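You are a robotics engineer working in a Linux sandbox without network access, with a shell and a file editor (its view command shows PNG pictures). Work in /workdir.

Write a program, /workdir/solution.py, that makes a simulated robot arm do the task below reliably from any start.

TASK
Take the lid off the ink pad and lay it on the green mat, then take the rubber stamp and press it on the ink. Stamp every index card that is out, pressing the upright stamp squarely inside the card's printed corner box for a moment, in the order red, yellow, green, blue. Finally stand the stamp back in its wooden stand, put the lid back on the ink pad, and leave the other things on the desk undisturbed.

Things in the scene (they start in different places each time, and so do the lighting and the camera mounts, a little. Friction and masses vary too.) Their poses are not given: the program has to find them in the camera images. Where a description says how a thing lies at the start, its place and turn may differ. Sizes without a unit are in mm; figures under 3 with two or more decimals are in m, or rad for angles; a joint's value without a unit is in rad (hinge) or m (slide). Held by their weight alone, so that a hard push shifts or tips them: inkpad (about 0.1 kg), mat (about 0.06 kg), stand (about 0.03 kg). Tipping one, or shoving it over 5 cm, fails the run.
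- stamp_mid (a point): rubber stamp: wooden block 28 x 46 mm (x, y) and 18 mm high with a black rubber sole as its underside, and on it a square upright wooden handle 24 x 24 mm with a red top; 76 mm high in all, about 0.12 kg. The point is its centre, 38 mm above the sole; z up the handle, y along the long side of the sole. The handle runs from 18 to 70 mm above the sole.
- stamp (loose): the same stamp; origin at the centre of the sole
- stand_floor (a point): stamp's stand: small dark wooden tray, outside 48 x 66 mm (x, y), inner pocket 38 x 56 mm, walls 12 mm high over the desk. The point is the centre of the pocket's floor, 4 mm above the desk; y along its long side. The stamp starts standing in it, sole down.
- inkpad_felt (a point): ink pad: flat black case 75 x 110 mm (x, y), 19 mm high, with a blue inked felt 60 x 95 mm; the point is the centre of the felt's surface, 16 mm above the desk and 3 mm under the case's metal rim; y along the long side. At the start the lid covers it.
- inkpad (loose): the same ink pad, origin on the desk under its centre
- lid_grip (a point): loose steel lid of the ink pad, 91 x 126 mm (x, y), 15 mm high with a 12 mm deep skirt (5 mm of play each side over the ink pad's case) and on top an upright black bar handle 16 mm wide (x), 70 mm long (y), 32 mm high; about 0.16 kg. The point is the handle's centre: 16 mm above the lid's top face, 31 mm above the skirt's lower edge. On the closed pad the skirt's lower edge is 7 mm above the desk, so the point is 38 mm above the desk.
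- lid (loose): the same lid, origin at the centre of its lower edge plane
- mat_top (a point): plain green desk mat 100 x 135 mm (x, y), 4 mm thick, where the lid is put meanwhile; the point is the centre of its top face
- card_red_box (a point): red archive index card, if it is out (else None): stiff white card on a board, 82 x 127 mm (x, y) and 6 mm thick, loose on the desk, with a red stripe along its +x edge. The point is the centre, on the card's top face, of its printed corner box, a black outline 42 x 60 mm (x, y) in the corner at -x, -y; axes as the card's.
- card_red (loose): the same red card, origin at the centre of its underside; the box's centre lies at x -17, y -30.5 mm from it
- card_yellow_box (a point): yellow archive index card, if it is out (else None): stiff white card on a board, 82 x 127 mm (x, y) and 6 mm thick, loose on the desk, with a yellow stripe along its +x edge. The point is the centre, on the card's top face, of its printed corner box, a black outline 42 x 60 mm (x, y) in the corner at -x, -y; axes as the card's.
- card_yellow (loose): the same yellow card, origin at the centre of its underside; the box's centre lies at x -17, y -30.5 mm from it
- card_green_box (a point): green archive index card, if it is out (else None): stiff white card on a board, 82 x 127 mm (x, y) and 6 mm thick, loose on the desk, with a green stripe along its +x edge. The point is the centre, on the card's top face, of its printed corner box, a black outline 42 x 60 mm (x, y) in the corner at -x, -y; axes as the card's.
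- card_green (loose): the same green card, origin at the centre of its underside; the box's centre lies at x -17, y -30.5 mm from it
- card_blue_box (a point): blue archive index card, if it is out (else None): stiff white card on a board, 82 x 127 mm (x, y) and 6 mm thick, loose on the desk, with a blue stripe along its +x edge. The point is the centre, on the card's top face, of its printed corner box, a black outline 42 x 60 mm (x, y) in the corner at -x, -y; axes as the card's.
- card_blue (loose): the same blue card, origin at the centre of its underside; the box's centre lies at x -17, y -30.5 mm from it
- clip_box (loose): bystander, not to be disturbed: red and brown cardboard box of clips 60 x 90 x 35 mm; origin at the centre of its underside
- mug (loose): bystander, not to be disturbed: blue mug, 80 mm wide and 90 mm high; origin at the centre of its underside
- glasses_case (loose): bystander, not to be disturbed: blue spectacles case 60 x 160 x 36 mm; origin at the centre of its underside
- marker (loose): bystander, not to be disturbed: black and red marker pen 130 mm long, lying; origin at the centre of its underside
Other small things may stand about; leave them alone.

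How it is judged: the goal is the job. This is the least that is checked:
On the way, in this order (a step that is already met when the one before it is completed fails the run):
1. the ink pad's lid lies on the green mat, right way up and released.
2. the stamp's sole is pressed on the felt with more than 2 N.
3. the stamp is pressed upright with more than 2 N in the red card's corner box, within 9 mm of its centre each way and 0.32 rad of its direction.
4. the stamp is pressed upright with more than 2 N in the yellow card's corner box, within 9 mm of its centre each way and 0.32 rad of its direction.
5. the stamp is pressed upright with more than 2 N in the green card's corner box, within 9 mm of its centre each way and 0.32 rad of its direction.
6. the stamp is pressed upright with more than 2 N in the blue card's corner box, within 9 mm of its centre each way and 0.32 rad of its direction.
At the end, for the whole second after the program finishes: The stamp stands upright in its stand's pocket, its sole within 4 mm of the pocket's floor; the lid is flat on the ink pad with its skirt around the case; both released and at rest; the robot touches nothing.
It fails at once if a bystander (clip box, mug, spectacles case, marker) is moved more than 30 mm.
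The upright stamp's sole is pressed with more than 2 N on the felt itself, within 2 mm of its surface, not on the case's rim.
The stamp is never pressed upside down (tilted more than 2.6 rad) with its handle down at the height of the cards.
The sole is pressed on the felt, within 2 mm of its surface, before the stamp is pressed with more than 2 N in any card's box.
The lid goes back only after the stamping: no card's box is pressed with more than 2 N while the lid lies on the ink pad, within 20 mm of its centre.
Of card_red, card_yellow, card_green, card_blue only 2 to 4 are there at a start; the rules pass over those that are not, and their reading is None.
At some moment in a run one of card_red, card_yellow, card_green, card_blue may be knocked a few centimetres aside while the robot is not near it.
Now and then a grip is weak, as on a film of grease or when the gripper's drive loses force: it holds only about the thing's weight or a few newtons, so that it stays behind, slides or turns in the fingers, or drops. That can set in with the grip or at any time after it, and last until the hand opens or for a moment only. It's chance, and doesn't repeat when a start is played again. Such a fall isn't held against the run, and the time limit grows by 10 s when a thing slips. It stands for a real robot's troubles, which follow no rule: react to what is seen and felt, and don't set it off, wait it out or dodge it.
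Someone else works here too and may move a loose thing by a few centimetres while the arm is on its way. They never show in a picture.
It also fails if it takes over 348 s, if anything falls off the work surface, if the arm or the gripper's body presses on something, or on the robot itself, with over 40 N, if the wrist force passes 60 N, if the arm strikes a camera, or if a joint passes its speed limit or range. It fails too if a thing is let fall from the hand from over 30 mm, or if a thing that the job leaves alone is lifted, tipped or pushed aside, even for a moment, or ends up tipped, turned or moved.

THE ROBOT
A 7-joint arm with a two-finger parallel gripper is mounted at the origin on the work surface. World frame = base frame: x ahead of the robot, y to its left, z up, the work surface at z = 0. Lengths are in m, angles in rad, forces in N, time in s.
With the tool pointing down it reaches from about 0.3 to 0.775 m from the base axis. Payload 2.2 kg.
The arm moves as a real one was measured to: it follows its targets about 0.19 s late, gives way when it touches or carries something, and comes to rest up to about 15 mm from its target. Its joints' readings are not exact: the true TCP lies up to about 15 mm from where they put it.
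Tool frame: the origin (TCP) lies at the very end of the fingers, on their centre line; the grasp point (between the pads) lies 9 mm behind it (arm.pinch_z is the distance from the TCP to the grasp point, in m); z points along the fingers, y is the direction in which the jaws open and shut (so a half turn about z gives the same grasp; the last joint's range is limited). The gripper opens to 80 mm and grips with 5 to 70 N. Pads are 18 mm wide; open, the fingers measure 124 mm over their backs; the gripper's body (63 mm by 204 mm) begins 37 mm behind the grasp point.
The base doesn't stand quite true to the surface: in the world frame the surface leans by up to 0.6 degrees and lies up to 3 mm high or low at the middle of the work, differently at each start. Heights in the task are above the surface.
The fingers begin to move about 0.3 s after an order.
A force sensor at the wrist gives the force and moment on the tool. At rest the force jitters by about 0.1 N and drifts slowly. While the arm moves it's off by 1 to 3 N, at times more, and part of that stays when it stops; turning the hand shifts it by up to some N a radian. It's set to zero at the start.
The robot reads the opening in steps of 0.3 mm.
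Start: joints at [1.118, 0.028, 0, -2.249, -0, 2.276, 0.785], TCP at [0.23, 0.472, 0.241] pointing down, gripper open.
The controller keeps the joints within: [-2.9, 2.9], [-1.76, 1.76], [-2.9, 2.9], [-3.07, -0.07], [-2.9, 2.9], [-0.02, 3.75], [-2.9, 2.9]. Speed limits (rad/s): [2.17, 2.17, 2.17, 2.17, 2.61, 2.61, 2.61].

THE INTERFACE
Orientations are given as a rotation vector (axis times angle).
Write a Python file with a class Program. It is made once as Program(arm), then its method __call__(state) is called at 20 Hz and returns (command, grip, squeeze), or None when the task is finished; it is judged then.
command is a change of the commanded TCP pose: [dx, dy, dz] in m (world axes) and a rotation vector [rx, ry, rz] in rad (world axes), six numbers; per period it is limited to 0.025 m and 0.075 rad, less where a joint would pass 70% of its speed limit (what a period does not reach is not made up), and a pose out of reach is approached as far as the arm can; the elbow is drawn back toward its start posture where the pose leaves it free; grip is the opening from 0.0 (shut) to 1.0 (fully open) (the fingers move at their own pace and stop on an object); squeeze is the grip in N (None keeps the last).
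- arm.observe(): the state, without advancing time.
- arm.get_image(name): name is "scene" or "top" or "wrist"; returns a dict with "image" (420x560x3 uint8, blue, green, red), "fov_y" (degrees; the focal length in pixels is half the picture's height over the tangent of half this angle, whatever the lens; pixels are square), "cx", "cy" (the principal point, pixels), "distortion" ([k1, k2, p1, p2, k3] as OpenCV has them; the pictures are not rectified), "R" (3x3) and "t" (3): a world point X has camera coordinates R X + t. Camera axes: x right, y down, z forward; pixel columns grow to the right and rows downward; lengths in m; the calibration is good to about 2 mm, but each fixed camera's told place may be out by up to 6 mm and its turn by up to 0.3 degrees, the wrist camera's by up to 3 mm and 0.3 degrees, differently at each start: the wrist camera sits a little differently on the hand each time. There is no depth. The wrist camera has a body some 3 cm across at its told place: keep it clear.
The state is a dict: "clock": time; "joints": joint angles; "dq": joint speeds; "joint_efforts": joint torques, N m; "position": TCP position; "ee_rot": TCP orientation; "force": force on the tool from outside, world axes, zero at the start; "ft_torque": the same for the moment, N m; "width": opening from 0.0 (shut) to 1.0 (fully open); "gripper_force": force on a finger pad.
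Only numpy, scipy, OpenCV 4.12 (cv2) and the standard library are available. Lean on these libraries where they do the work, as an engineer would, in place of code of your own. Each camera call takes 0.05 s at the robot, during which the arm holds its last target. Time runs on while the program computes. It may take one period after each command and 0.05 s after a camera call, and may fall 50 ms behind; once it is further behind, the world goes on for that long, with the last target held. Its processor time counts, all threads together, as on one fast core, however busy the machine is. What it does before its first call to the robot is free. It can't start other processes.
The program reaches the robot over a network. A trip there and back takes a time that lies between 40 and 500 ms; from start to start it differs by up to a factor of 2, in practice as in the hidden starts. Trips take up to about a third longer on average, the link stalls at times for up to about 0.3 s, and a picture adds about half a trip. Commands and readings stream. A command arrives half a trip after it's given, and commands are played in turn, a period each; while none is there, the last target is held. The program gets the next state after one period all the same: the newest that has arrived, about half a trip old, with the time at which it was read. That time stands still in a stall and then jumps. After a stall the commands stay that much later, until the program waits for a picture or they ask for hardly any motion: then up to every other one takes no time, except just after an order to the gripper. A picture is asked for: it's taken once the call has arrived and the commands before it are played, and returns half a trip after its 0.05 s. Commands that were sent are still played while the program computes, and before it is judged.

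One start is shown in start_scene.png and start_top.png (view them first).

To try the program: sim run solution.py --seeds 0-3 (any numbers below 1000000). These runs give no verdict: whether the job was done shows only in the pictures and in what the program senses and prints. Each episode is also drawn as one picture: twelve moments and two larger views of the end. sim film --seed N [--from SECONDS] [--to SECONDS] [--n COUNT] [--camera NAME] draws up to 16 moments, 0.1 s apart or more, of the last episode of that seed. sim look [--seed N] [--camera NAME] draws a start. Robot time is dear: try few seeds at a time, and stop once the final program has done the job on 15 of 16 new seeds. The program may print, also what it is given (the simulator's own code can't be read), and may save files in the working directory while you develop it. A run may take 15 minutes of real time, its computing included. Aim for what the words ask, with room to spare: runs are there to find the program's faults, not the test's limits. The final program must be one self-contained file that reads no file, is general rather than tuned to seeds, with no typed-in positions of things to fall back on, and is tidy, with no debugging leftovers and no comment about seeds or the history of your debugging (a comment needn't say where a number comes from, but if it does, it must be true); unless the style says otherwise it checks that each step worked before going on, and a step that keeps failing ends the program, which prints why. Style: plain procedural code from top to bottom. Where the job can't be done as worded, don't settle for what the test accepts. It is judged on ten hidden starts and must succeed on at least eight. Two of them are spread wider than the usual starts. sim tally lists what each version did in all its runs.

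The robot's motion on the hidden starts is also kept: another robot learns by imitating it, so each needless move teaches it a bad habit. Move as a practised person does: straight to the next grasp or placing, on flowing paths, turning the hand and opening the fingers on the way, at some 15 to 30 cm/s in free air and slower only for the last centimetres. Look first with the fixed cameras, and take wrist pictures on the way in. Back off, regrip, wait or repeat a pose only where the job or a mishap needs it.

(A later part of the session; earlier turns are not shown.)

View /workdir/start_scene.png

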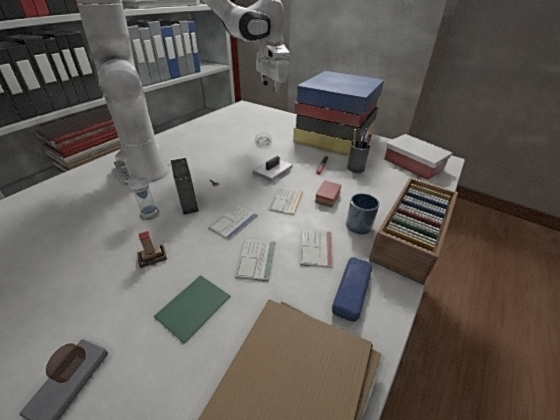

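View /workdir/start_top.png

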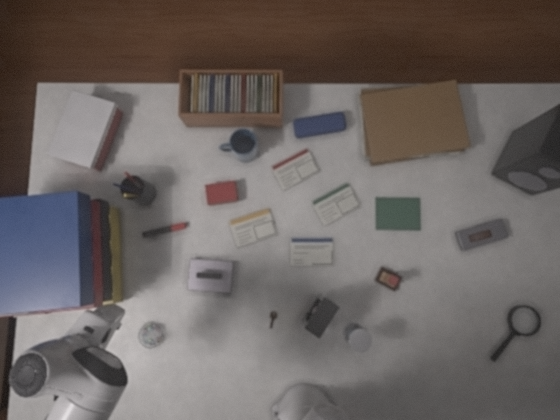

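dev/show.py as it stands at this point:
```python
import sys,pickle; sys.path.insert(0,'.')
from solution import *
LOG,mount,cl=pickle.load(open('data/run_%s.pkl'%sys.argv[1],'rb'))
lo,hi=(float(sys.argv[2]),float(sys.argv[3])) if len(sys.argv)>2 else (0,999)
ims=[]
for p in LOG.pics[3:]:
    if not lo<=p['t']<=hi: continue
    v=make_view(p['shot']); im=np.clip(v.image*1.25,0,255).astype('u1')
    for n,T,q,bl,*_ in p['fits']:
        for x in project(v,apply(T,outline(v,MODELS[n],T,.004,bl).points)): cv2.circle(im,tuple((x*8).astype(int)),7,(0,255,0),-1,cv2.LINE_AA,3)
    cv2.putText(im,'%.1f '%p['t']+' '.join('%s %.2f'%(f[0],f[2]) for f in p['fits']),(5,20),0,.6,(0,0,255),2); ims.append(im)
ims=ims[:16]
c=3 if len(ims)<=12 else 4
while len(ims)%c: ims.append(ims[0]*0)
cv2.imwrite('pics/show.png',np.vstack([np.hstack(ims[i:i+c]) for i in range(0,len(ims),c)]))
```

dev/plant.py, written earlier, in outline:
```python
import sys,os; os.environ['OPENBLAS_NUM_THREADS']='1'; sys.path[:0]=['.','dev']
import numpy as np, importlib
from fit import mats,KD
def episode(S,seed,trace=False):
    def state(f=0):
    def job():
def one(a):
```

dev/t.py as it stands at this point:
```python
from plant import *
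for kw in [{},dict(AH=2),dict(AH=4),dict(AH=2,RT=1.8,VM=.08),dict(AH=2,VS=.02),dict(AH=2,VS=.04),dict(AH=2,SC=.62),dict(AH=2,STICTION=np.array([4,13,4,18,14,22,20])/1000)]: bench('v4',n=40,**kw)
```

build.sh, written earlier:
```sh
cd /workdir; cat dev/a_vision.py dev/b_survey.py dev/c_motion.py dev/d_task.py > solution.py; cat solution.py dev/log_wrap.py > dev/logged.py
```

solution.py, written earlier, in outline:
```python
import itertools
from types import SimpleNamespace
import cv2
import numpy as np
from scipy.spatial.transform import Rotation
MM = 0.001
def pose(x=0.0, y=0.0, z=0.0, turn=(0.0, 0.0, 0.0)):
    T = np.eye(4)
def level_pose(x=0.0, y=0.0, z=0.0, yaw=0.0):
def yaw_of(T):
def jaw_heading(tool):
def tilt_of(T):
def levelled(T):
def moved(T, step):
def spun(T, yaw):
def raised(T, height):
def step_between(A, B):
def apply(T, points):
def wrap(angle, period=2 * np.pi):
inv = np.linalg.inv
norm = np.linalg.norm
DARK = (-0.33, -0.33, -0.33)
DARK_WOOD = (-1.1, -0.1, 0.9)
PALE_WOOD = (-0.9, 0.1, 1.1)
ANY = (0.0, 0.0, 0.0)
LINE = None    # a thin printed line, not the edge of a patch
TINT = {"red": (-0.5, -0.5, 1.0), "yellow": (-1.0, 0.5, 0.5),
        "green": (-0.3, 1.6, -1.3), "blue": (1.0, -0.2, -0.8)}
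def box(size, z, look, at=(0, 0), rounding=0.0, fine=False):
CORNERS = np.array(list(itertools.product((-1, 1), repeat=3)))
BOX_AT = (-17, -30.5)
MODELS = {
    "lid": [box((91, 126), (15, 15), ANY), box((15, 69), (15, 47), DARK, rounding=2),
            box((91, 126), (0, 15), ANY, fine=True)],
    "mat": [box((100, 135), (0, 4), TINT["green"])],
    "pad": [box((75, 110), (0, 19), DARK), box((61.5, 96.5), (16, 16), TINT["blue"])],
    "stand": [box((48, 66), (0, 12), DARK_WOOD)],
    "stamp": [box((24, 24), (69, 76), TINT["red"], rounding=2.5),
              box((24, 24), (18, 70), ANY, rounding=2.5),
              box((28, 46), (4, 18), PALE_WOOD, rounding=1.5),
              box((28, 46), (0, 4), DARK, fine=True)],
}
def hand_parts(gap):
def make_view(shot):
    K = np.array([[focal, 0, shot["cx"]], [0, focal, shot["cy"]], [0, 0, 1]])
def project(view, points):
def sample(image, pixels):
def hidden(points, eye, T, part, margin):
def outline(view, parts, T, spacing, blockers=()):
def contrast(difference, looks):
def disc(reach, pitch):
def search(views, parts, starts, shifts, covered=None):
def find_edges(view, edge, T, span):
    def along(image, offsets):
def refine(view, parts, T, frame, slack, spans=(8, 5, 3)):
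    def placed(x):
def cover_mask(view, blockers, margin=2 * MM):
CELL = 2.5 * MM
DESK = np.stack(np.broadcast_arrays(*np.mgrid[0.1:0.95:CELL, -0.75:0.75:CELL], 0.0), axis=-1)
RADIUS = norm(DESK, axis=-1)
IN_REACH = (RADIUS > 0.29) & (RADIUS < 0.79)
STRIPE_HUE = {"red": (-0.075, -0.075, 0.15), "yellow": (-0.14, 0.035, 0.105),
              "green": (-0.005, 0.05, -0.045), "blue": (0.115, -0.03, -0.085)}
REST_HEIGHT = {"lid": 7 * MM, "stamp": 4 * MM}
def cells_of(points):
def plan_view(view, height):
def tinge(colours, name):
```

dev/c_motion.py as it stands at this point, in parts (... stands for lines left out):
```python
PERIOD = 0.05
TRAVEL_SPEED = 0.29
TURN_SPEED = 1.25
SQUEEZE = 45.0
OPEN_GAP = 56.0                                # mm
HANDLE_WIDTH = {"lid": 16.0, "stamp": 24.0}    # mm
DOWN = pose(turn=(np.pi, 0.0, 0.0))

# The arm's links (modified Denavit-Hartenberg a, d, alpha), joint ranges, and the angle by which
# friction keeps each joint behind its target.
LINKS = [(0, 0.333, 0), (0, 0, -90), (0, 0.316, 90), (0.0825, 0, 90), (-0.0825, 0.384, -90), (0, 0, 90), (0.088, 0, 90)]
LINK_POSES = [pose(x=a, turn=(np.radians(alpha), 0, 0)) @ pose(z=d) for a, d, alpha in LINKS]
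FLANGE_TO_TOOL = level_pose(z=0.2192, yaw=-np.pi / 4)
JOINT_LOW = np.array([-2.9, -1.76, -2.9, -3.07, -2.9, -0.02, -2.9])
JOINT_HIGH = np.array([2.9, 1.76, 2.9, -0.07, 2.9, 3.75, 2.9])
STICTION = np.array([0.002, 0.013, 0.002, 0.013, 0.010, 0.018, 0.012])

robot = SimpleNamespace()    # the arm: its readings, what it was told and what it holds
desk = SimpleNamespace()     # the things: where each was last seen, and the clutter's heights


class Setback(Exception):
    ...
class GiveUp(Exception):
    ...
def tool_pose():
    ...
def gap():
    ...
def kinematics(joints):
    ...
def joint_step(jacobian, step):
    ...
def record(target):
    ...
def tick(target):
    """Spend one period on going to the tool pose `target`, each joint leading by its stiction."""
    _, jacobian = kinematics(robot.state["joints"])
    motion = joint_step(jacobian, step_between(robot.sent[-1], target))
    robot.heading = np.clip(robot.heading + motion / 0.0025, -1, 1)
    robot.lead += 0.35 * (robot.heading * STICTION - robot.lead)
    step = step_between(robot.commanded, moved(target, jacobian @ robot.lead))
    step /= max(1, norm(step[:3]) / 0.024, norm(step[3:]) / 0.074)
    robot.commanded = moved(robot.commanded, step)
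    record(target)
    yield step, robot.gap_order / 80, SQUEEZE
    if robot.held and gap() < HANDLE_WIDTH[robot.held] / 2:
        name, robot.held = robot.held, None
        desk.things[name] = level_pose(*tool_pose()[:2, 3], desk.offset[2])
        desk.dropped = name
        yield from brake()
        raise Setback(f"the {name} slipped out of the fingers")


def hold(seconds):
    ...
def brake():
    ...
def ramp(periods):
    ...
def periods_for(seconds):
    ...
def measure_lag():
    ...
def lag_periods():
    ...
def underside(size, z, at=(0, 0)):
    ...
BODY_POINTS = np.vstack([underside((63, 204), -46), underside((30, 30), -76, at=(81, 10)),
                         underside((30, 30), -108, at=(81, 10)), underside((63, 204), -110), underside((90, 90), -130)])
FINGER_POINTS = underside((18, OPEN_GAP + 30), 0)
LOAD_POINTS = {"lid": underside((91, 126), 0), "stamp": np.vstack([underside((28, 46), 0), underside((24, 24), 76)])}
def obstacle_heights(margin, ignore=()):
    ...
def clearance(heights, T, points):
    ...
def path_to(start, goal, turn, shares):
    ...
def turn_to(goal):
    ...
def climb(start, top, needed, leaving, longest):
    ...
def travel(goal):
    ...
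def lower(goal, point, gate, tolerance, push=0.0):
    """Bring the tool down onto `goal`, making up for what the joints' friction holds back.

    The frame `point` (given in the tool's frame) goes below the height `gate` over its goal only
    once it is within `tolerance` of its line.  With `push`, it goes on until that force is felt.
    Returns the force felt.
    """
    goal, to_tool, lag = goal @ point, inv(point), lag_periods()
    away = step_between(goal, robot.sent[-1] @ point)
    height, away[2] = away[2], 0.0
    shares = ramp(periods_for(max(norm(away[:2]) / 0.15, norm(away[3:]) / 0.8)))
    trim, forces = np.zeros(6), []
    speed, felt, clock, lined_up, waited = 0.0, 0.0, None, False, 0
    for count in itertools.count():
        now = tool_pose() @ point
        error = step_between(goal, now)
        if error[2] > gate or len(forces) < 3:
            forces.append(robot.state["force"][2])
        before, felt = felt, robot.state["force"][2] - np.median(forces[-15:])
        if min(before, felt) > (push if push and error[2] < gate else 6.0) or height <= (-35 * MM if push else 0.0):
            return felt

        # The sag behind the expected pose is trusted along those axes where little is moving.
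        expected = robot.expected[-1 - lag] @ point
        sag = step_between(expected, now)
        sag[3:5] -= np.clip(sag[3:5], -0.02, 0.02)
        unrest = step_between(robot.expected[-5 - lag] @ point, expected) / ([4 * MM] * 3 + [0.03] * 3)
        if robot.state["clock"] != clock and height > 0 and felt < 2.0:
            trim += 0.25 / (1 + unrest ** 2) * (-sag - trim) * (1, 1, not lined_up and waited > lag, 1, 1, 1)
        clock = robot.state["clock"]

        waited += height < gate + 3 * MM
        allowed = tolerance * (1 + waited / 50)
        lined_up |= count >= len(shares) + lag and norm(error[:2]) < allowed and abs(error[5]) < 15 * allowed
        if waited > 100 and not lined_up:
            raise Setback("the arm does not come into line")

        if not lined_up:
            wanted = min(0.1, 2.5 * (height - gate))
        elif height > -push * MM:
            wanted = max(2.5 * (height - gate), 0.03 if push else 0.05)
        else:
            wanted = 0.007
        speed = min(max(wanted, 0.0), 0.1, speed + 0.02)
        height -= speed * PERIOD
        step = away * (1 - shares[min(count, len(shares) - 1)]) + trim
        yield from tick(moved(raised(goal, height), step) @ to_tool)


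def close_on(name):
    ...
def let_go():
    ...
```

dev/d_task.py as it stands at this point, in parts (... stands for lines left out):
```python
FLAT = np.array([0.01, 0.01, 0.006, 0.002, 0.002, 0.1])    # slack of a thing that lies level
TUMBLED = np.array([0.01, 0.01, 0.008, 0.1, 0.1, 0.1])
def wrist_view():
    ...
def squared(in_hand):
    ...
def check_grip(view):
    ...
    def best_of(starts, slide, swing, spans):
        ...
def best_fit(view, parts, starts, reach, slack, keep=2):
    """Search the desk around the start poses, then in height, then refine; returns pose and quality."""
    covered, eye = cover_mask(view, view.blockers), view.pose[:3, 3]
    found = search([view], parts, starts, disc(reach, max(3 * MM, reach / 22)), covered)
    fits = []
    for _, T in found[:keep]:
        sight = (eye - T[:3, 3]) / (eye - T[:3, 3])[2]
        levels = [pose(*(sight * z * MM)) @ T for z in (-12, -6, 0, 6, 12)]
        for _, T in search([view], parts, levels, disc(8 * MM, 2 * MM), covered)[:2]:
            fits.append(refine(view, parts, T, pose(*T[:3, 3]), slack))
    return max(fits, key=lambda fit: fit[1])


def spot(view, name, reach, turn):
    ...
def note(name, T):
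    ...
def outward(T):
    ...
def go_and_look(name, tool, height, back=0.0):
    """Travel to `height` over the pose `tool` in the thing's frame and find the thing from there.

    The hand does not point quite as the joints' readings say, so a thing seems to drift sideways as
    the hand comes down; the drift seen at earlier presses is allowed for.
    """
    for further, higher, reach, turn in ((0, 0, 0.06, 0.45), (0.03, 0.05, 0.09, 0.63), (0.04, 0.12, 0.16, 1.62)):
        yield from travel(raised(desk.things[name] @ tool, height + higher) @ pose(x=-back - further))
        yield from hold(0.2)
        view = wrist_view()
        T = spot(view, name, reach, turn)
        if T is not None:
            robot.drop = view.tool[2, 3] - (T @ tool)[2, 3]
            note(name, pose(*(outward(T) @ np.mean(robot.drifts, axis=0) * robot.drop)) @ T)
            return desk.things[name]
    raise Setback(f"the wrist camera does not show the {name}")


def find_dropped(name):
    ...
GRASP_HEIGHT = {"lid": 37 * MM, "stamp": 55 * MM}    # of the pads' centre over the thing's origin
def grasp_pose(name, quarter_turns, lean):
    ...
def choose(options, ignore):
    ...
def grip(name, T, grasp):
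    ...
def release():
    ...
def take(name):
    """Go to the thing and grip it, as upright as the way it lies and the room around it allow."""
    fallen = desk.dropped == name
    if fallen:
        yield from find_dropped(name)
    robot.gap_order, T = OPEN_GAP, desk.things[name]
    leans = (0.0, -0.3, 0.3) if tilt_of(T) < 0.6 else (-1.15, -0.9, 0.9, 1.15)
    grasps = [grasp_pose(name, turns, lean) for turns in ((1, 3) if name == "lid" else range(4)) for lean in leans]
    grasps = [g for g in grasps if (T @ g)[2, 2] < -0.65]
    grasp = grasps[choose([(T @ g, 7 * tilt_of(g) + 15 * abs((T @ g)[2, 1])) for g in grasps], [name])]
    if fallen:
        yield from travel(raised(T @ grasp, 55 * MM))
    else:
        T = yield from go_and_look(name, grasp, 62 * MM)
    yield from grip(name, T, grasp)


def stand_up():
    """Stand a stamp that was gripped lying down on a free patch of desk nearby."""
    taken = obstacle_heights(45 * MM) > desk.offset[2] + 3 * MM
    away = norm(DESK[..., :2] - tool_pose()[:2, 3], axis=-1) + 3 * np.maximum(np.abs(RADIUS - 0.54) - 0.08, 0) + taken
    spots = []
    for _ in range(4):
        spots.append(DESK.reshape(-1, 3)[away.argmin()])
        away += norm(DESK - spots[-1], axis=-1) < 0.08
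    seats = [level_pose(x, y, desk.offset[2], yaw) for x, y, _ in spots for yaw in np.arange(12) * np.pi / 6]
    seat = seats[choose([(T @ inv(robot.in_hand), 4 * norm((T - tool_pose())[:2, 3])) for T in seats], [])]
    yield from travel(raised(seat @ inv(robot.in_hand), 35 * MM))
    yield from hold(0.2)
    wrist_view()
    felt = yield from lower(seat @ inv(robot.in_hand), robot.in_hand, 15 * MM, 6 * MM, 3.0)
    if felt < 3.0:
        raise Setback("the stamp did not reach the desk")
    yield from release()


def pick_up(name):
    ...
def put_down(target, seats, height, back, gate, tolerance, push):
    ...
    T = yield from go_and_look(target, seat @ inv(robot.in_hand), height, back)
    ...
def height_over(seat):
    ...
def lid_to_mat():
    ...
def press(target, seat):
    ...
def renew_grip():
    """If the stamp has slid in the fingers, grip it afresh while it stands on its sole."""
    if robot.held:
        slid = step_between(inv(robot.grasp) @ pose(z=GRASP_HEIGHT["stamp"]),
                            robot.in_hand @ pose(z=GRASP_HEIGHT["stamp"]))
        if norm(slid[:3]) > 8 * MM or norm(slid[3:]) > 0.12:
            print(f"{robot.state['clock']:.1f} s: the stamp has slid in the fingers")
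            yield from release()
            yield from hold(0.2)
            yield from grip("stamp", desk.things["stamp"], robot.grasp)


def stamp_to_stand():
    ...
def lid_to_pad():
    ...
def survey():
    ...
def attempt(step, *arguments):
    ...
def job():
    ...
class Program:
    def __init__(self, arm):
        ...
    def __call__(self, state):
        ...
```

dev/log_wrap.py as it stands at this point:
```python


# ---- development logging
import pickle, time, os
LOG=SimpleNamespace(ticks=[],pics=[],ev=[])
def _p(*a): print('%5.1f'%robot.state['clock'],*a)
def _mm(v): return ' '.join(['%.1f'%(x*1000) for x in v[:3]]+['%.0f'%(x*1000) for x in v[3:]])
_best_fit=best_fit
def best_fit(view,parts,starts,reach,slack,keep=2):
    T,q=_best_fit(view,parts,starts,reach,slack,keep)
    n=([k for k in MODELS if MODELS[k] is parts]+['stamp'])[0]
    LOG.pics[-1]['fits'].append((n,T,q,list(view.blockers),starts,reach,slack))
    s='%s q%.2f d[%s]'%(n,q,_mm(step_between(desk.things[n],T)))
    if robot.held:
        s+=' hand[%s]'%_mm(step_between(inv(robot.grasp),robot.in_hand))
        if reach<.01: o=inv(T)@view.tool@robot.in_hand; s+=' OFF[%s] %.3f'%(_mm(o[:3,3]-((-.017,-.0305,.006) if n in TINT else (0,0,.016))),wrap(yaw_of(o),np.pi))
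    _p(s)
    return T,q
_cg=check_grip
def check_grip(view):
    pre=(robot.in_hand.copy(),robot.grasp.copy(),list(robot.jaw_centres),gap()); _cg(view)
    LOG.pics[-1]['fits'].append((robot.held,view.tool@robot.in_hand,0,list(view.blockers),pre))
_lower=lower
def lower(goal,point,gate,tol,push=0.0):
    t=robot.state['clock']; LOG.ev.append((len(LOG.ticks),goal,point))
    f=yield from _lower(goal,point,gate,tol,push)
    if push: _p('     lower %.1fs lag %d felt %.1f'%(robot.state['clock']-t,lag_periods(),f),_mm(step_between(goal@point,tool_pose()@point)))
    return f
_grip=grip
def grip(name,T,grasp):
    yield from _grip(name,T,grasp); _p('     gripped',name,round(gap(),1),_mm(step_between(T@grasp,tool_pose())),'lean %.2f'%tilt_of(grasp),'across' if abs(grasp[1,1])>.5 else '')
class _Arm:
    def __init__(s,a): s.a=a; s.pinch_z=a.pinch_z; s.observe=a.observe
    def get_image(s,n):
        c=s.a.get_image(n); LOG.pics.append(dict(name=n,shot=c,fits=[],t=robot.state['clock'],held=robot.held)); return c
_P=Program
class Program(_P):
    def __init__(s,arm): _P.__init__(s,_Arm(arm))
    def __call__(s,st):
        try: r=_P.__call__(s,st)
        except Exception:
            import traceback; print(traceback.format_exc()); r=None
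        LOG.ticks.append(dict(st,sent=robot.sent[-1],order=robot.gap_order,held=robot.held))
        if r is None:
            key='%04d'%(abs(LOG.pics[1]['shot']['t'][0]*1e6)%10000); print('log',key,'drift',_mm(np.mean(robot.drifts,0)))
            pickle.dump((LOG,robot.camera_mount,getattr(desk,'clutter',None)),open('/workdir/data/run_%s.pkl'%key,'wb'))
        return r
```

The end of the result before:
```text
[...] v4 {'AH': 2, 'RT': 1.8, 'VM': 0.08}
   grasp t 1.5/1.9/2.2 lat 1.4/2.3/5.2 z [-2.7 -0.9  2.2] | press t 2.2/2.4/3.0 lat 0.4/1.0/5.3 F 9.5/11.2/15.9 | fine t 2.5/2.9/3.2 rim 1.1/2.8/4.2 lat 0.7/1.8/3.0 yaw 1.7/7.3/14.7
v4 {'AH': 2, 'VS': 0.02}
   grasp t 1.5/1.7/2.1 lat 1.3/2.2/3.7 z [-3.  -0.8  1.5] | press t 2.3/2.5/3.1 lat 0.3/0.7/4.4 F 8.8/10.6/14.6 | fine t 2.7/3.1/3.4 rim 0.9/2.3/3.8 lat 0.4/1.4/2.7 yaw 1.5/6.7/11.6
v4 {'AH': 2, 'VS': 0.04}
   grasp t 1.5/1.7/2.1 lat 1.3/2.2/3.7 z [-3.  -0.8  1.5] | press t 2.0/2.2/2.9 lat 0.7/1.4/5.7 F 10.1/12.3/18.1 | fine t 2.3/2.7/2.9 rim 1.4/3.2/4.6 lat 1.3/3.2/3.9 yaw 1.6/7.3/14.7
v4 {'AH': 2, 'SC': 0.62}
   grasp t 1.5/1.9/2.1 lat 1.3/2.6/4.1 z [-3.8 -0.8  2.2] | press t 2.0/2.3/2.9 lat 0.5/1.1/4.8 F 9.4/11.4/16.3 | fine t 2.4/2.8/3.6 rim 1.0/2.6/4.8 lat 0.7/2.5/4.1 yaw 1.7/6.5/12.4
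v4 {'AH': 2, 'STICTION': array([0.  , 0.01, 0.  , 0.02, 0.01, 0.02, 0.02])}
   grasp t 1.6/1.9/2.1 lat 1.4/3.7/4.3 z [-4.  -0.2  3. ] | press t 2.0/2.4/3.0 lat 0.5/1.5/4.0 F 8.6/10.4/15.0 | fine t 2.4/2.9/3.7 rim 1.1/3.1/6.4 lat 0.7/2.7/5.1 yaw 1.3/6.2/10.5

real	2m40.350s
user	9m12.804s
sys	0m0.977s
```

```bash
cd /workdir && python3 dev/show.py 3079 && python3 - <<'E'
import sys,pickle; sys.path.insert(0,'.')
from solution import *
for key in '4947 7151 3079 4132'.split():
    LOG,mount,cl=pickle.load(open('data/run_%s.pkl'%key,'rb'))
    print(key,' '.join('%s:%.1f'%(f[0],f[1][2,3]*1000-{'lid':7,'stamp':4}.get(f[0],0)) for p in LOG.pics for f in p['fits'] if len(f)==7 and f[5]>.015))
E
```

View /workdir/pics/show.png

```text
4947 lid:10.9 mat:6.0 stamp:5.8 pad:10.8 yellow:7.8 blue:5.7 stand:7.7 lid:9.3 pad:10.9 lid:9.9
7151 lid:5.3 mat:5.9 stamp:7.3 pad:6.6 red:3.4 red:3.9 yellow:4.1 green:3.5 stand:5.8 lid:4.8 pad:6.2 lid:5.4
3079 lid:7.9 mat:-1.5 stamp:1.9 pad:6.8 red:3.8 yellow:1.7 stamp:4.2 green:0.5 stand:-9.6 stand:3.2 lid:-2.5 pad:4.1 lid:5.7
4132 lid:6.4 mat:-1.0 stamp:4.1 pad:4.8 yellow:2.4 green:0.9 stand:5.3 lid:-0.5 pad:2.8 pad:2.8 lid:5.6
```

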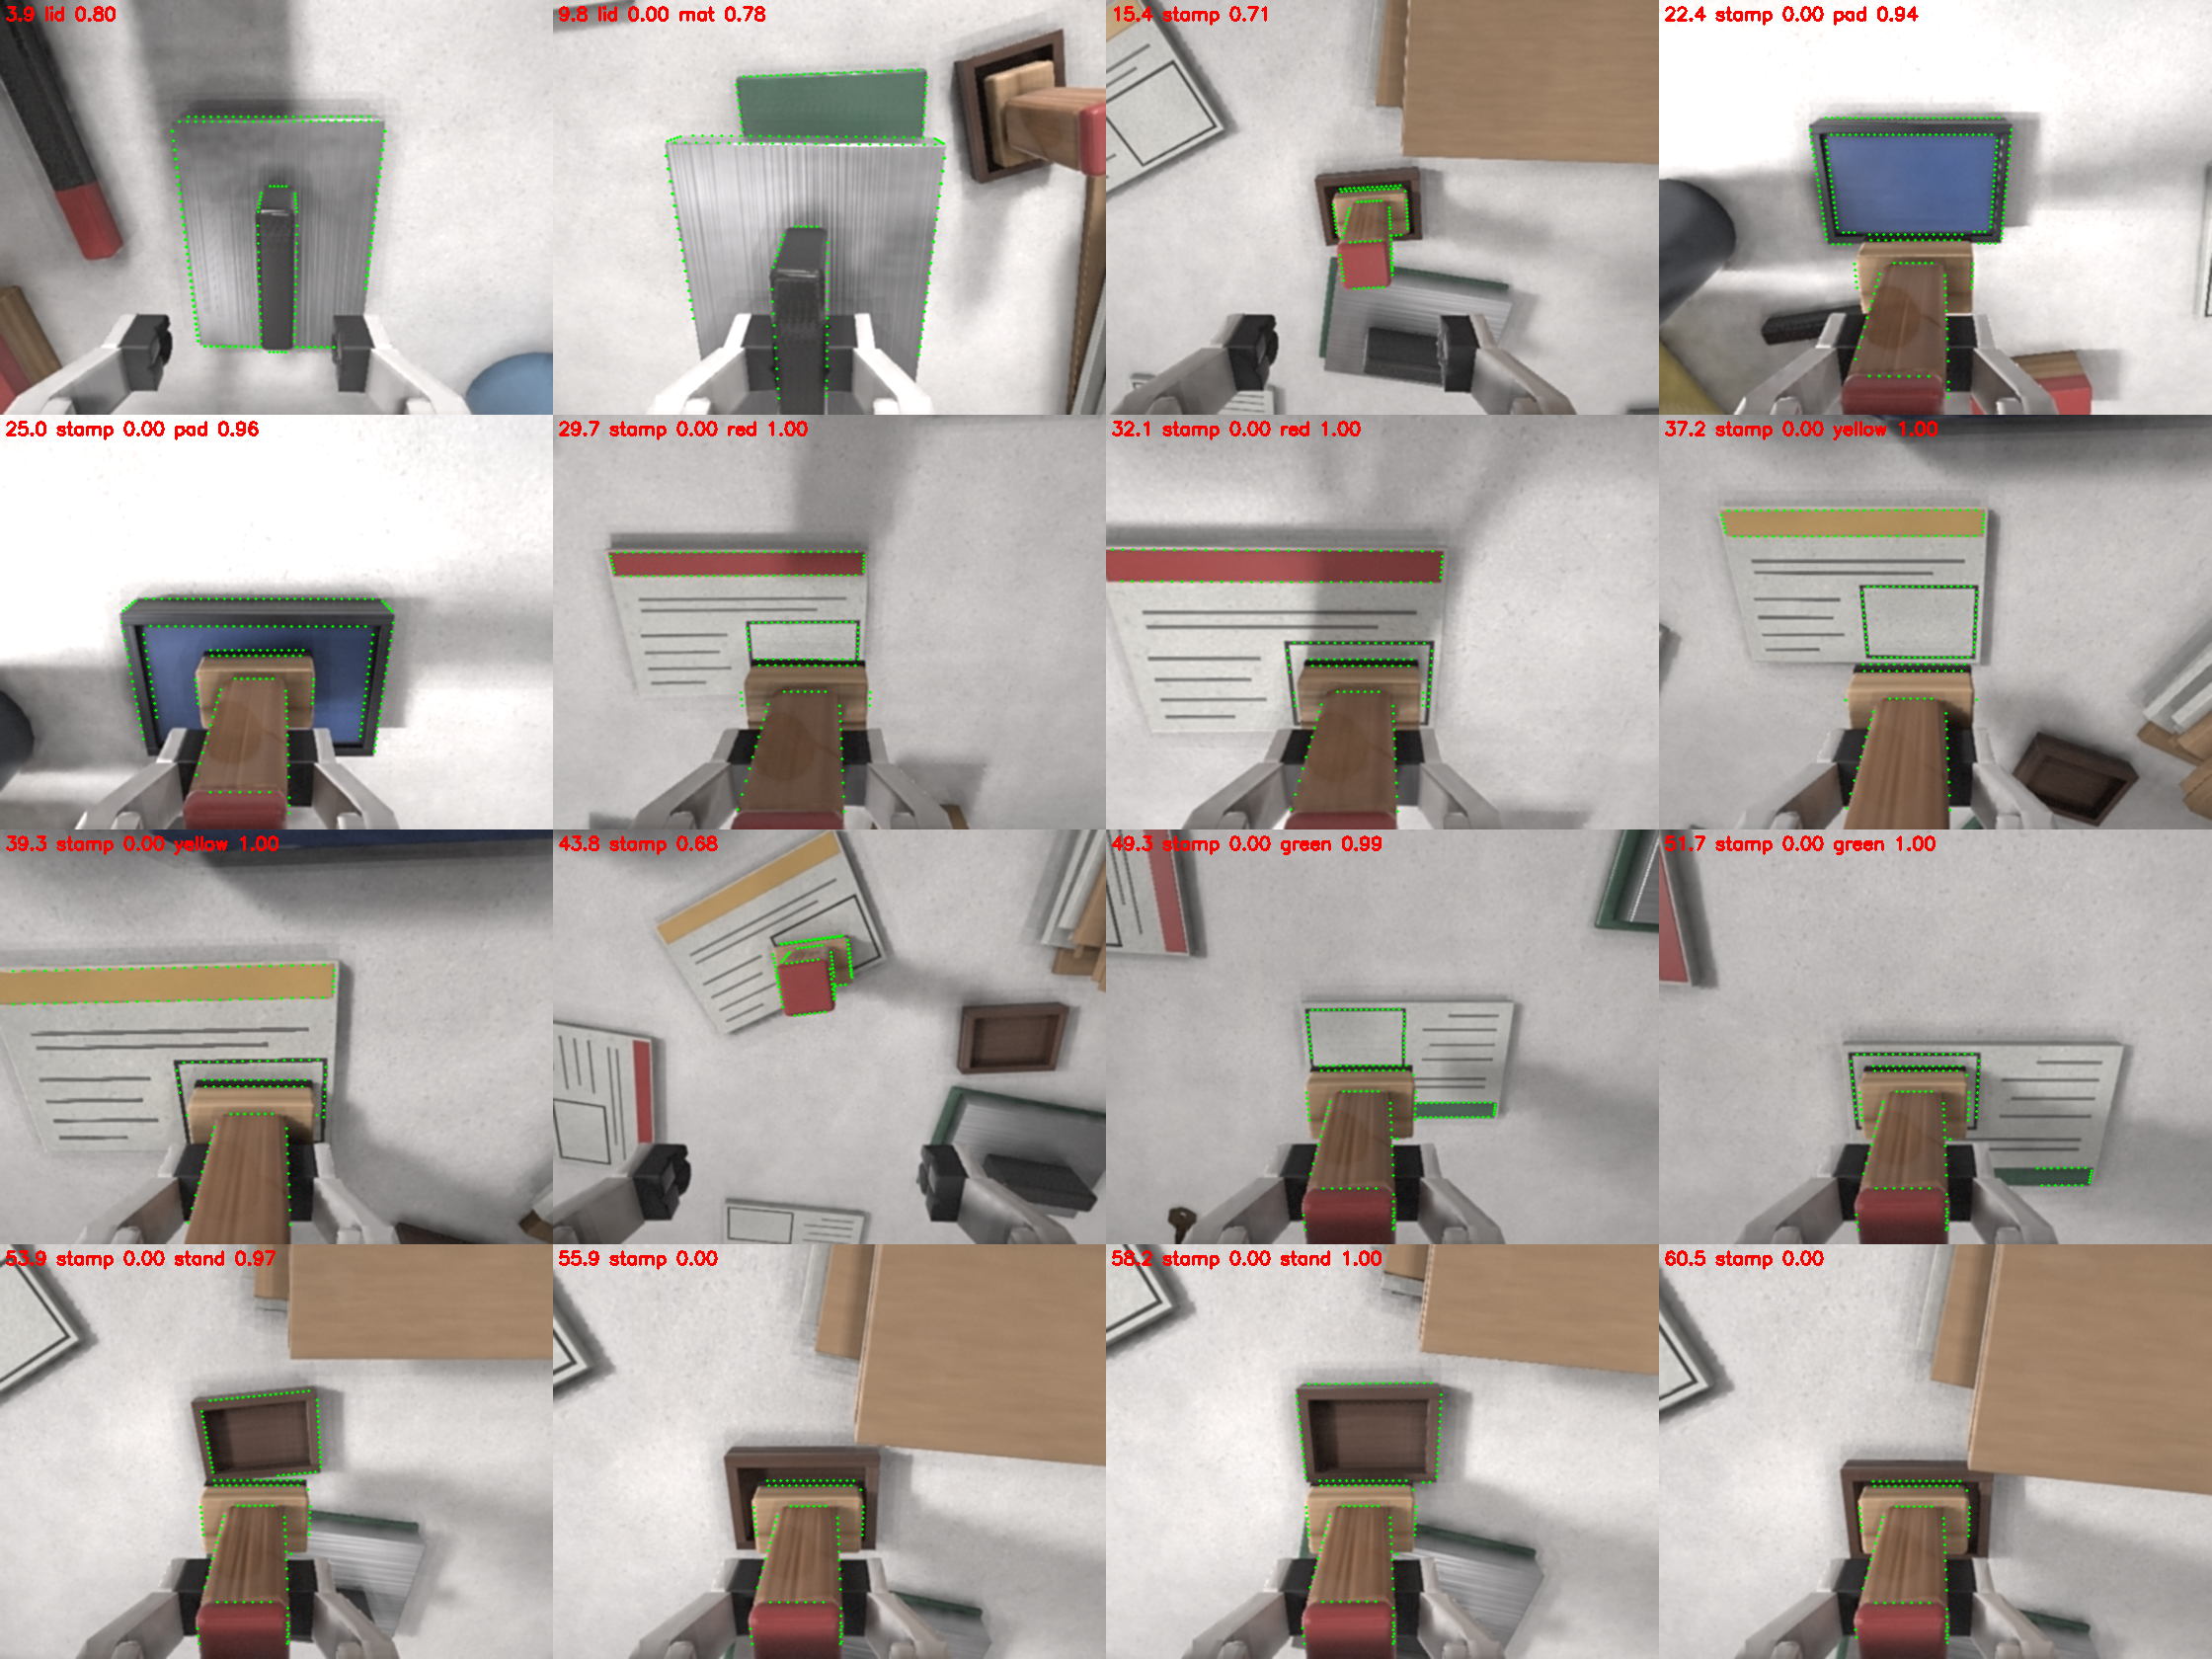

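```bash
cd /workdir && python3 - <<'E'
def rep(f,pairs):
    s=open(f).read()
    for a,b in pairs:
        assert s.count(a)==1,(a,s.count(a)); s=s.replace(a,b)
    open(f,'w').write(s)
import subprocess
print(subprocess.run("grep -n 'def best_fit\\|def renew_grip\\|def lower' dev/[cd]_*.py",shell=True,capture_output=True,text=True).stdout)
rep('dev/c_motion.py',[
("# The arm's links (modified Denavit-Hartenberg a, d, alpha), joint ranges, and the angle by which\n# friction keeps each joint behind its target.","# The arm's links (modified Denavit-Hartenberg a, d, alpha), joint ranges, and the angle by which\n# each joint's target is led to make up for part of its friction."),
("STICTION = np.array([0.002, 0.013, 0.002, 0.013, 0.010, 0.018, 0.012])","JOINT_LEAD = np.array([0.001, 0.0065, 0.001, 0.0065, 0.005, 0.009, 0.006])"),
("each joint leading by its stiction","each joint's target leading a little"),
("motion / 0.0025","motion / 0.004"),("robot.heading * STICTION","robot.heading * JOINT_LEAD"),
("[4 * MM] * 3 + [0.03] * 3","[3 * MM] * 3 + [0.03] * 3"),
("trim += 0.25 / (1 + unrest ** 2) * (-sag - trim) * (1, 1, not lined_up and waited > lag, 1, 1, 1)","trim += 0.13 / (1 + unrest ** 2) * (-sag - trim) * (1, 1, 0, 1, 1, 1)"),
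("0.03 if push else 0.05","0.026 if push else 0.05"),
])
rep('dev/d_task.py',[
("    return max(fits, key=lambda fit: fit[1])\n","    return max(fits, key=lambda fit: fit[1] - 0.008 * abs(fit[0][2, 3] - found[0][1][2, 3]) / MM)\n"),
('''    """If the stamp has slid in the fingers, grip it afresh while it stands on its sole."""''','''    """If the stamp has slid in the fingers, leave it standing on its sole, to be gripped afresh."""'''),
("norm(slid[:3]) > 8 * MM or norm(slid[3:]) > 0.12","norm(slid[:3]) > 10 * MM or norm(slid[3:]) > 0.15"),
('''            yield from hold(0.2)
            yield from grip("stamp", desk.things["stamp"], robot.grasp)
''',''),
("    yield from grip(name, T, grasp)\n",'''    if name == "stamp" and "stand" in desk.unvisited and not fallen:
        note("stand", raised(T, -REST_HEIGHT["stamp"]))
    yield from grip(name, T, grasp)
'''),
])
rep('dev/log_wrap.py',[("print('log',key","print('log',key")])
E
sh dev/build.sh; cat > dev/t.py <<'E'
from plant import *
bench('solution',n=24)
E
python3 dev/t.py; sim run dev/logged.py --seeds 4-7
```

```text
dev/c_motion.py:218:def lower(goal, point, gate, tolerance, push=0.0):
dev/d_task.py:59:def best_fit(view, parts, starts, reach, slack, keep=2):
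dev/d_task.py:268:def renew_grip():

solution {}
   grasp t 1.3/1.4/1.6 lat 1.3/2.2/2.5 z [-2.   0.5  3.4] | press t 2.1/2.4/2.5 lat 0.5/0.8/2.4 F 8.3/10.6/14.0 | fine t 2.5/2.9/3.1 rim 1.2/2.9/4.5 lat 0.6/1.8/2.8 yaw 1.7/6.7/11.4
seed 4: ran (66.59 s, 2.41 s of it while the program computed)
  peaks (forces smoothed over 0.04 s; joint_speed as a share of its limit): {'wrist_N': 8.7, 'joint_speed': 0.47}
  printed:
      3.9 lid q0.85 d[10.4 -6.5 7.0 -1 -2 52]
      6.6      gripped lid 15.6 1.2 0.3 0.2 3 2 9 lean 0.00 
      9.7 mat q0.87 d[-3.2 -2.2 -4.1 -0 0 13] hand[0.8 0.8 1.7 -3 -9 2]
     11.9      lower 2.2s lag 6 felt 4.5 2.8 -0.4 3.5 0 1 -10
     14.2 stamp q0.70 d[-2.1 0.1 -1.6 -0 0 107]
     16.7      gripped stamp 23.6 1.0 -2.2 2.0 4 0 0 lean 0.00 
     19.5 pad q0.97 d[1.1 -2.3 -2.2 -0 0 16] hand[2.7 0.3 2.3 1 -19 -1]
     22.6      lower 3.1s lag 6 felt 5.0 1.6 -0.9 -2.5 -11 -2 1
     22.9 pad q0.79 d[0.4 1.0 -0.1 -0 0 -1] hand[3.2 0.3 0.5 5 -34 -1] OFF[1.8 -1.1 -0.7] 0.001
     25.4 red q1.00 d[3.1 2.1 -1.0 -0 0 17] hand[3.0 0.6 0.5 2 -37 -0]
     27.8      lower 2.4s lag 6 felt 6.1 0.2 0.1 1.7 -7 4 -3
     28.2 red q1.00 d[0.8 1.1 0.7 -0 0 4] hand[2.6 0.4 1.0 2 -38 -1] OFF[0.0 1.5 0.5] -0.008
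     30.2 yellow q1.00 d[7.3 2.4 1.3 -0 0 33] hand[2.9 0.7 0.6 2 -39 0]
     33.0      lower 2.8s lag 6 felt 4.7 -0.1 -0.4 0.3 6 6 6
     33.3 yellow q0.92 d[0.2 1.0 1.7 -0 0 6] hand[2.5 0.5 1.1 3 -39 -1] OFF[0.7 -1.2 -2.0] 0.003
     35.8 green q0.95 d[0.4 -2.3 -0.3 -0 -0 17] hand[2.7 1.1 1.0 -1 -38 0]
     38.6      lower 2.8s lag 6 felt 5.2 -0.0 0.4 1.4 4 8 1
     39.1 green q0.93 d[-0.8 0.6 -0.0 -0 -0 6] hand[2.8 0.8 0.8 1 -37 0] OFF[0.2 -0.8 1.4] -0.002
     41.3 blue q1.00 d[-0.1 3.2 -0.2 -0 -0 26] hand[3.1 0.9 0.2 0 -42 0]
     43.7      lower 2.4s lag 7 felt 5.8 -0.2 0.3 1.0 1 8 0
     44.1 blue q0.97 d[-0.6 0.5 0.1 -0 -0 1] hand[2.9 0.8 0.6 1 -39 0] OFF[0.4 -0.3 0.4] -0.000
     46.8 stand q0.97 d[2.2 -0.5 3.6 -0 -0 -22] hand[2.8 0.8 1.1 -0 -37 1]
     49.6      lower 2.8s lag 6 felt 3.4 0.8 1.6 -1.5 10 6 6
     52.8 lid q0.85 d[-2.3 -3.9 -1.1 -1 -0 2]
     55.9      gripped lid 15.6 1.5 0.1 0.9 6 3 -1 lean 0.00 
     59.9 pad q0.96 d[1.4 2.3 -1.6 -0 0 2] hand[0.9 0.2 -0.1 6 16 -3]
     63.2      lower 3.4s lag 9 felt 4.5 1.2 -0.2 2.4 -13 -4 -8
     65.1 lid q0.81 d[1.9 -2.8 -0.1 -10 -11 -7]
    65.1 s: done, stamped red, yellow, green, blue
    log 3934 drift 5.7 24.6 0.0
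seed 5: ran (69.78 s, 1.48 s of it while the program computed)
  peaks (forces smoothed over 0.04 s; joint_speed as a share of its limit): {'wrist_N': 11.51, 'joint_speed': 0.47}; upsets: ['card_blue knocked at 58.5 s']
  printed:
      4.9 lid q0.80 d[2.9 -16.1 -0.4 0 0 14]
      7.6      gripped lid 15.6 0.3 -0.4 1.3 9 2 12 lean 0.00 
     11.4 mat q0.99 d[4.1 16.1 2.6 0 0 16] hand[-0.7 1.1 0.6 -1 18 4]
     13.4      lower 2.0s lag 6 felt 4.5 2.8 -1.1 1.8 -2 -7 9
     15.7 stamp q0.67 d[3.8 5.7 2.3 -0 -1 40]
     18.1      gripped stamp 23.6 0.6 0.7 2.1 -9 -2 -1 lean 0.00 
     20.9 pad q0.94 d[1.3 3.4 0.0 -0 0 -11] hand[-0.3 0.8 3.0 5 2 -2]
     23.3      lower 2.4s lag 5 felt 5.1 2.5 -0.1 -1.0 3 0 -4
     23.6 pad q0.93 d[2.0 1.7 0.0 -0 0 6] hand[-0.5 0.7 3.0 6 -3 -2] OFF[0.5 -2.2 -1.1] -0.010
     25.8 red q1.00 d[-2.4 -3.6 -2.9 0 -0 27] hand[-0.1 1.0 2.9 3 4 -2]
     28.0      lower 2.2s lag 5 felt 5.4 2.1 -0.3 0.3 4 3 4
     28.4 red q1.00 d[-1.0 1.0 0.3 0 -0 7] hand[0.0 1.0 3.0 3 10 -2] OFF[0.2 -3.1 -0.2] -0.002
     30.3 yellow q1.00 d[3.5 -5.7 -0.4 0 0 17] hand[-0.1 0.9 3.4 4 12 -2]
     32.7      lower 2.4s lag 5 felt 5.2 0.7 -0.1 -0.5 -10 6 -5
     33.0 yellow q0.98 d[-0.7 -0.0 0.1 0 0 5] hand[0.1 0.9 3.4 4 14 -2] OFF[-0.8 -1.1 -0.6] -0.012
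     36.6 blue q1.00 d[3.5 -2.8 -1.7 0 -0 8] hand[-0.3 0.9 3.6 3 9 -2]
     39.2      lower 2.7s lag 5 felt 7.8 1.0 1.9 -1.3 5 2 -9
     39.8 blue q1.00 d[0.3 -0.0 0.4 0 -0 1] hand[-0.8 0.8 3.7 4 5 -2] OFF[-1.0 1.6 -1.9] -0.009
     41.9 stand q1.00 d[0.9 1.3 1.6 0 0 -6] hand[-0.7 1.2 3.7 1 5 -1]
     45.6      lower 3.7s lag 5 felt 3.4 0.7 0.0 -3.2 -9 -1 -3
     48.5 lid q0.79 d[1.7 1.4 2.5 2 1 -10]
     51.3      gripped lid 15.6 0.9 0.4 2.2 -1 -0 2 lean 0.00 
     54.7 pad q1.00 d[1.4 1.0 -0.3 -0 0 8] hand[-1.2 1.4 5.5 -3 -1 4]
     57.0      lower 2.3s lag 6 felt 4.4 0.0 -0.6 1.0 6 1 5
     58.8 lid q0.60 d[0.9 -10.7 -0.9 8 14 -7]
    58.8 s: the lid does not sit on the ink pad
     59.9 lid q0.85 d[-0.7 -4.8 -0.7 16 43 3136]
     63.1      gripped lid 15.6 2.3 -0.2 1.6 5 -1 -0 lean 0.00 
     64.4 pad q0.99 d[-1.0 -1.4 -0.2 -0 -0 -1] hand[3.1 1.1 1.9 0 2 -2]
     66.8      lower 2.3s lag 6 felt 3.1 1.5 0.2 0.7 -4 4 0
     68.4 lid q0.80 d[-0.1 -2.4 -0.5 -20 8 -13]
    68.4 s: done, stamped red, yellow, blue
    log 2854 drift 4.5 31.4 0.0
seed 6: ran (95.3 s, 2.27 s of it while the program computed)
  peaks (forces smoothed over 0.04 s; joint_speed as a share of its limit): {'wrist_N': 7.73, 'joint_speed': 0.49}; upsets: ['card_red knocked at 19.8 s']
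  printed:
      5.4 lid q0.73 d[-2.6 -3.6 8.4 -1 1 34]
      8.1      gripped lid 15.6 0.7 -0.9 -0.9 9 2 11 lean 0.00 
     12.1 mat q0.98 d[13.7 -4.1 1.7 -0 -0 2] hand[-0.3 1.7 -2.2 1 21 3]
     14.4      lower 2.2s lag 6 felt 3.5 2.0 0.4 0.9 -10 5 -1
     20.6 stamp q0.64 d[-2.2 -3.0 -0.4 -1 0 35]
     23.2      gripped stamp 23.6 0.9 -0.1 0.7 -8 9 1 lean 0.00 across
     26.8 pad q0.85 d[1.6 -2.7 1.2 -0 -0 -8] hand[-0.2 1.8 0.7 0 -12 -1]
     31.0      lower 4.1s lag 8 felt 5.0 2.2 0.7 -9.7 7 -3 3
     31.4 pad q0.91 d[0.5 1.0 -0.9 -0 0 1] hand[1.7 1.5 -11.1 2 322 -0] OFF[-3.5 0.1 2.9] 0.001
    31.4 s: the stamp did not stand squarely on the pad
     33.1 pad q0.90 d[-0.1 -3.7 -0.5 -1 0 -9] hand[-9.4 1.8 2.1 -0 -161 -0]
     37.7      lower 4.6s lag 8 felt 4.7 -4.7 3.4 -10.7 -7 15 -4
     38.2 pad q0.93 d[2.5 5.1 -0.3 -0 -0 23] hand[-9.4 1.8 1.5 1 -157 -0] OFF[6.8 2.2 -9.9] -0.027
    38.2 s: the stamp did not stand squarely on the pad
     39.7 pad q0.86 d[1.4 3.3 -0.4 -0 0 20] hand[-9.3 1.8 1.8 1 -156 -1]
     44.2      lower 4.5s lag 8 felt 4.7 -0.1 -0.9 -9.9 -1 6 -1
     44.7 pad q0.95 d[2.1 0.7 -0.0 -0 -0 14] hand[-9.5 1.7 1.6 1 -155 0] OFF[2.0 1.8 -9.8] -0.016
    44.7 s: the stamp has slid in the fingers
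     46.9 stamp q0.85 d[3.7 -2.3 7.7 -0 0 -3]
     49.6      gripped stamp 23.6 0.5 -0.2 0.6 11 -4 1 lean 0.00 across
     51.9 red q1.00 d[16.6 47.1 -2.7 0 -0 172] hand[-1.6 1.4 -0.3 -0 -4 -0]
     54.7      lower 2.8s lag 7 felt 4.8 0.1 -2.1 0.6 -6 5 6
     55.2 red q1.00 d[0.2 -0.3 1.9 0 -0 5] hand[-1.3 1.5 -1.1 0 -8 -0] OFF[-0.1 -1.8 -0.7] 0.002
     57.0 yellow q1.00 d[1.8 4.4 -0.1 -0 0 17] hand[-1.2 1.4 -1.1 0 -8 -0]
     60.0      lower 3.0s lag 6 felt 4.8 0.1 0.8 -1.3 -8 7 5
     60.4 yellow q1.00 d[0.0 0.9 0.1 -1 0 -1] hand[-1.5 1.4 -0.7 -0 -6 -0] OFF[0.2 0.0 -1.8] 0.006
     62.9 green q0.80 d[-1.5 -3.8 -2.0 -0 -0 10] hand[-1.1 1.5 -1.2 1 -9 -0]
     65.3      lower 2.4s lag 6 felt 5.2 0.5 0.4 1.4 9 8 9
     65.7 green q0.54 d[-0.9 0.8 1.2 -0 -0 -2] hand[-1.0 1.6 -1.5 0 -10 -0] OFF[-0.8 -1.3 0.4] 0.013
     68.5 blue q1.00 d[7.5 10.3 -0.9 -0 0 -62] hand[-1.1 1.4 -1.4 1 -10 -0]
     71.3      lower 2.8s lag 7 felt 5.6 0.5 -0.0 0.5 -12 2 -6
     71.7 blue q1.00 d[-0.9 -0.1 1.2 -0 0 4] hand[-1.1 1.4 -1.3 0 -9 -0] OFF[-1.6 0.1 -0.8] -0.013
     76.1 stand q1.00 d[-0.9 -2.4 0.6 -0 -0 16] hand[-1.2 1.8 -1.2 0 -14 -0]
     78.5      lower 2.3s lag 6 felt 3.3 0.8 -0.3 -1.5 -5 16 -2
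     82.9 lid q0.84 d[5.3 0.1 -0.8 -2 -2 -1]
     85.4      gripped lid 15.6 1.5 0.2 1.2 -13 -1 -0 lean 0.00 
     89.5 pad q0.99 d[1.6 -0.1 -0.0 -0 0 5] hand[1.8 1.7 1.1 0 2 2]
     92.0      lower 2.5s lag 5 felt 3.7 0.9 -1.1 1.9 6 -1 6
     93.8 lid q0.81 d[-1.8 -4.0 -1.9 -35 22 1]
    93.8 s: done, stamped red, yellow, green, blue
    log 1347 drift 7.5 20.6 0.0
seed 7: ran (64.98 s, 1.75 s of it while the program computed)
  peaks (forces smoothed over 0.04 s; joint_speed as a share of its limit): {'wrist_N': 9.78, 'joint_speed': 0.44}; upsets: ['card_red knocked at 30.2 s']
  printed:
      4.8 lid q0.85 d[-2.8 -6.9 1.8 -2 -1 -20]
      7.3      gripped lid 15.6 0.8 0.3 0.6 9 -9 -1 lean 0.30 
     10.3 mat q0.91 d[23.4 -25.1 3.7 -0 -0 9] hand[0.8 0.1 0.2 -7 18 -3]
     11.7 mat q0.94 d[12.1 6.1 3.4 -0 -0 10] hand[0.8 -0.2 0.9 -3 23 -0]
     12.9 mat q0.84 d[16.0 -3.7 3.4 0 0 9] hand[0.9 -0.3 0.8 -2 23 -1]
     16.2      lower 3.3s lag 4 felt 4.2 2.3 2.2 2.0 -12 4 -0
     19.1 stamp q0.66 d[7.5 8.0 4.0 0 -0 -1]
     21.6      gripped stamp 23.6 0.7 -0.2 -0.5 1 6 2 lean 0.00 across
     24.6 pad q0.94 d[2.1 2.1 0.4 -0 -0 -5] hand[-5.0 -0.7 14.5 0 20 -2]
     26.6      lower 2.0s lag 5 felt 5.7 0.9 0.8 -0.0 4 1 0
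     26.9 pad q0.97 d[1.4 -0.2 0.2 -0 0 9] hand[-5.6 -0.7 14.5 1 14 -1] OFF[-0.9 0.9 -0.3] -0.010
    26.9 s: the stamp has slid in the fingers
     28.6 stamp q0.94 d[-0.4 -0.7 -0.1 -1 -0 -23]
     31.2      gripped stamp 23.6 1.4 0.1 2.0 5 -2 1 lean 0.00 across
    32.2 s: the stamp slipped out of the fingers
     33.5 stamp q0.71 d[-9.7 -13.5 12.2 -6 23 2972]
     36.8      gripped stamp 23.6 1.2 -0.4 0.1 2 1 -3 lean 0.00 across
     38.9 red q1.00 d[-59.0 -28.0 -5.2 -0 0 16] hand[-0.8 -0.3 0.6 -0 -3 -0]
     41.0      lower 2.1s lag 4 felt 8.4 -0.3 -1.1 2.0 6 5 -5
     41.2 red q1.00 d[0.1 3.5 0.5 0 -0 10] hand[-1.2 -0.3 1.0 -0 -3 0] OFF[-2.6 3.9 1.1] -0.014
     43.0 blue q1.00 d[-7.6 1.1 -1.2 -0 0 21] hand[-1.5 -0.1 1.8 -1 1 -1]
     45.6      lower 2.6s lag 5 felt 4.9 0.8 -0.5 -0.0 3 6 4
     46.0 blue q1.00 d[-0.1 0.2 0.6 -0 0 4] hand[-1.3 -0.5 1.4 1 -1 -0] OFF[-1.3 0.3 -0.3] 0.000
     48.5 stand q1.00 d[-0.6 -2.6 -1.3 0 -0 22] hand[-1.7 -0.1 2.1 -1 -0 -1]
     51.1      lower 2.6s lag 4 felt 3.4 1.0 0.1 -1.7 -2 5 1
     54.0 lid q0.90 d[2.4 1.6 0.1 -0 -2 1]
     56.5      gripped lid 15.6 1.2 1.5 1.2 5 7 -1 lean 0.00 
     59.3 pad q0.99 d[2.9 -3.9 1.5 0 0 1] hand[2.0 -0.9 -0.2 5 20 -1]
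     61.8      lower 2.5s lag 6 felt 3.6 1.1 1.1 -0.4 5 2 -7
     63.6 lid q0.81 d[-0.5 -3.1 0.5 -27 -7 2]
    63.6 s: done, stamped red, blue
    log 8490 drift 5.3 25.4 0.0
seed 4 drawn, picture: /workdir/pics/film_76_4.png
seed 5 drawn, picture: /workdir/pics/film_76_5.png
seed 6 drawn, picture: /workdir/pics/film_76_6.png
seed 7 drawn, picture: /workdir/pics/film_76_7.png
4 run
```

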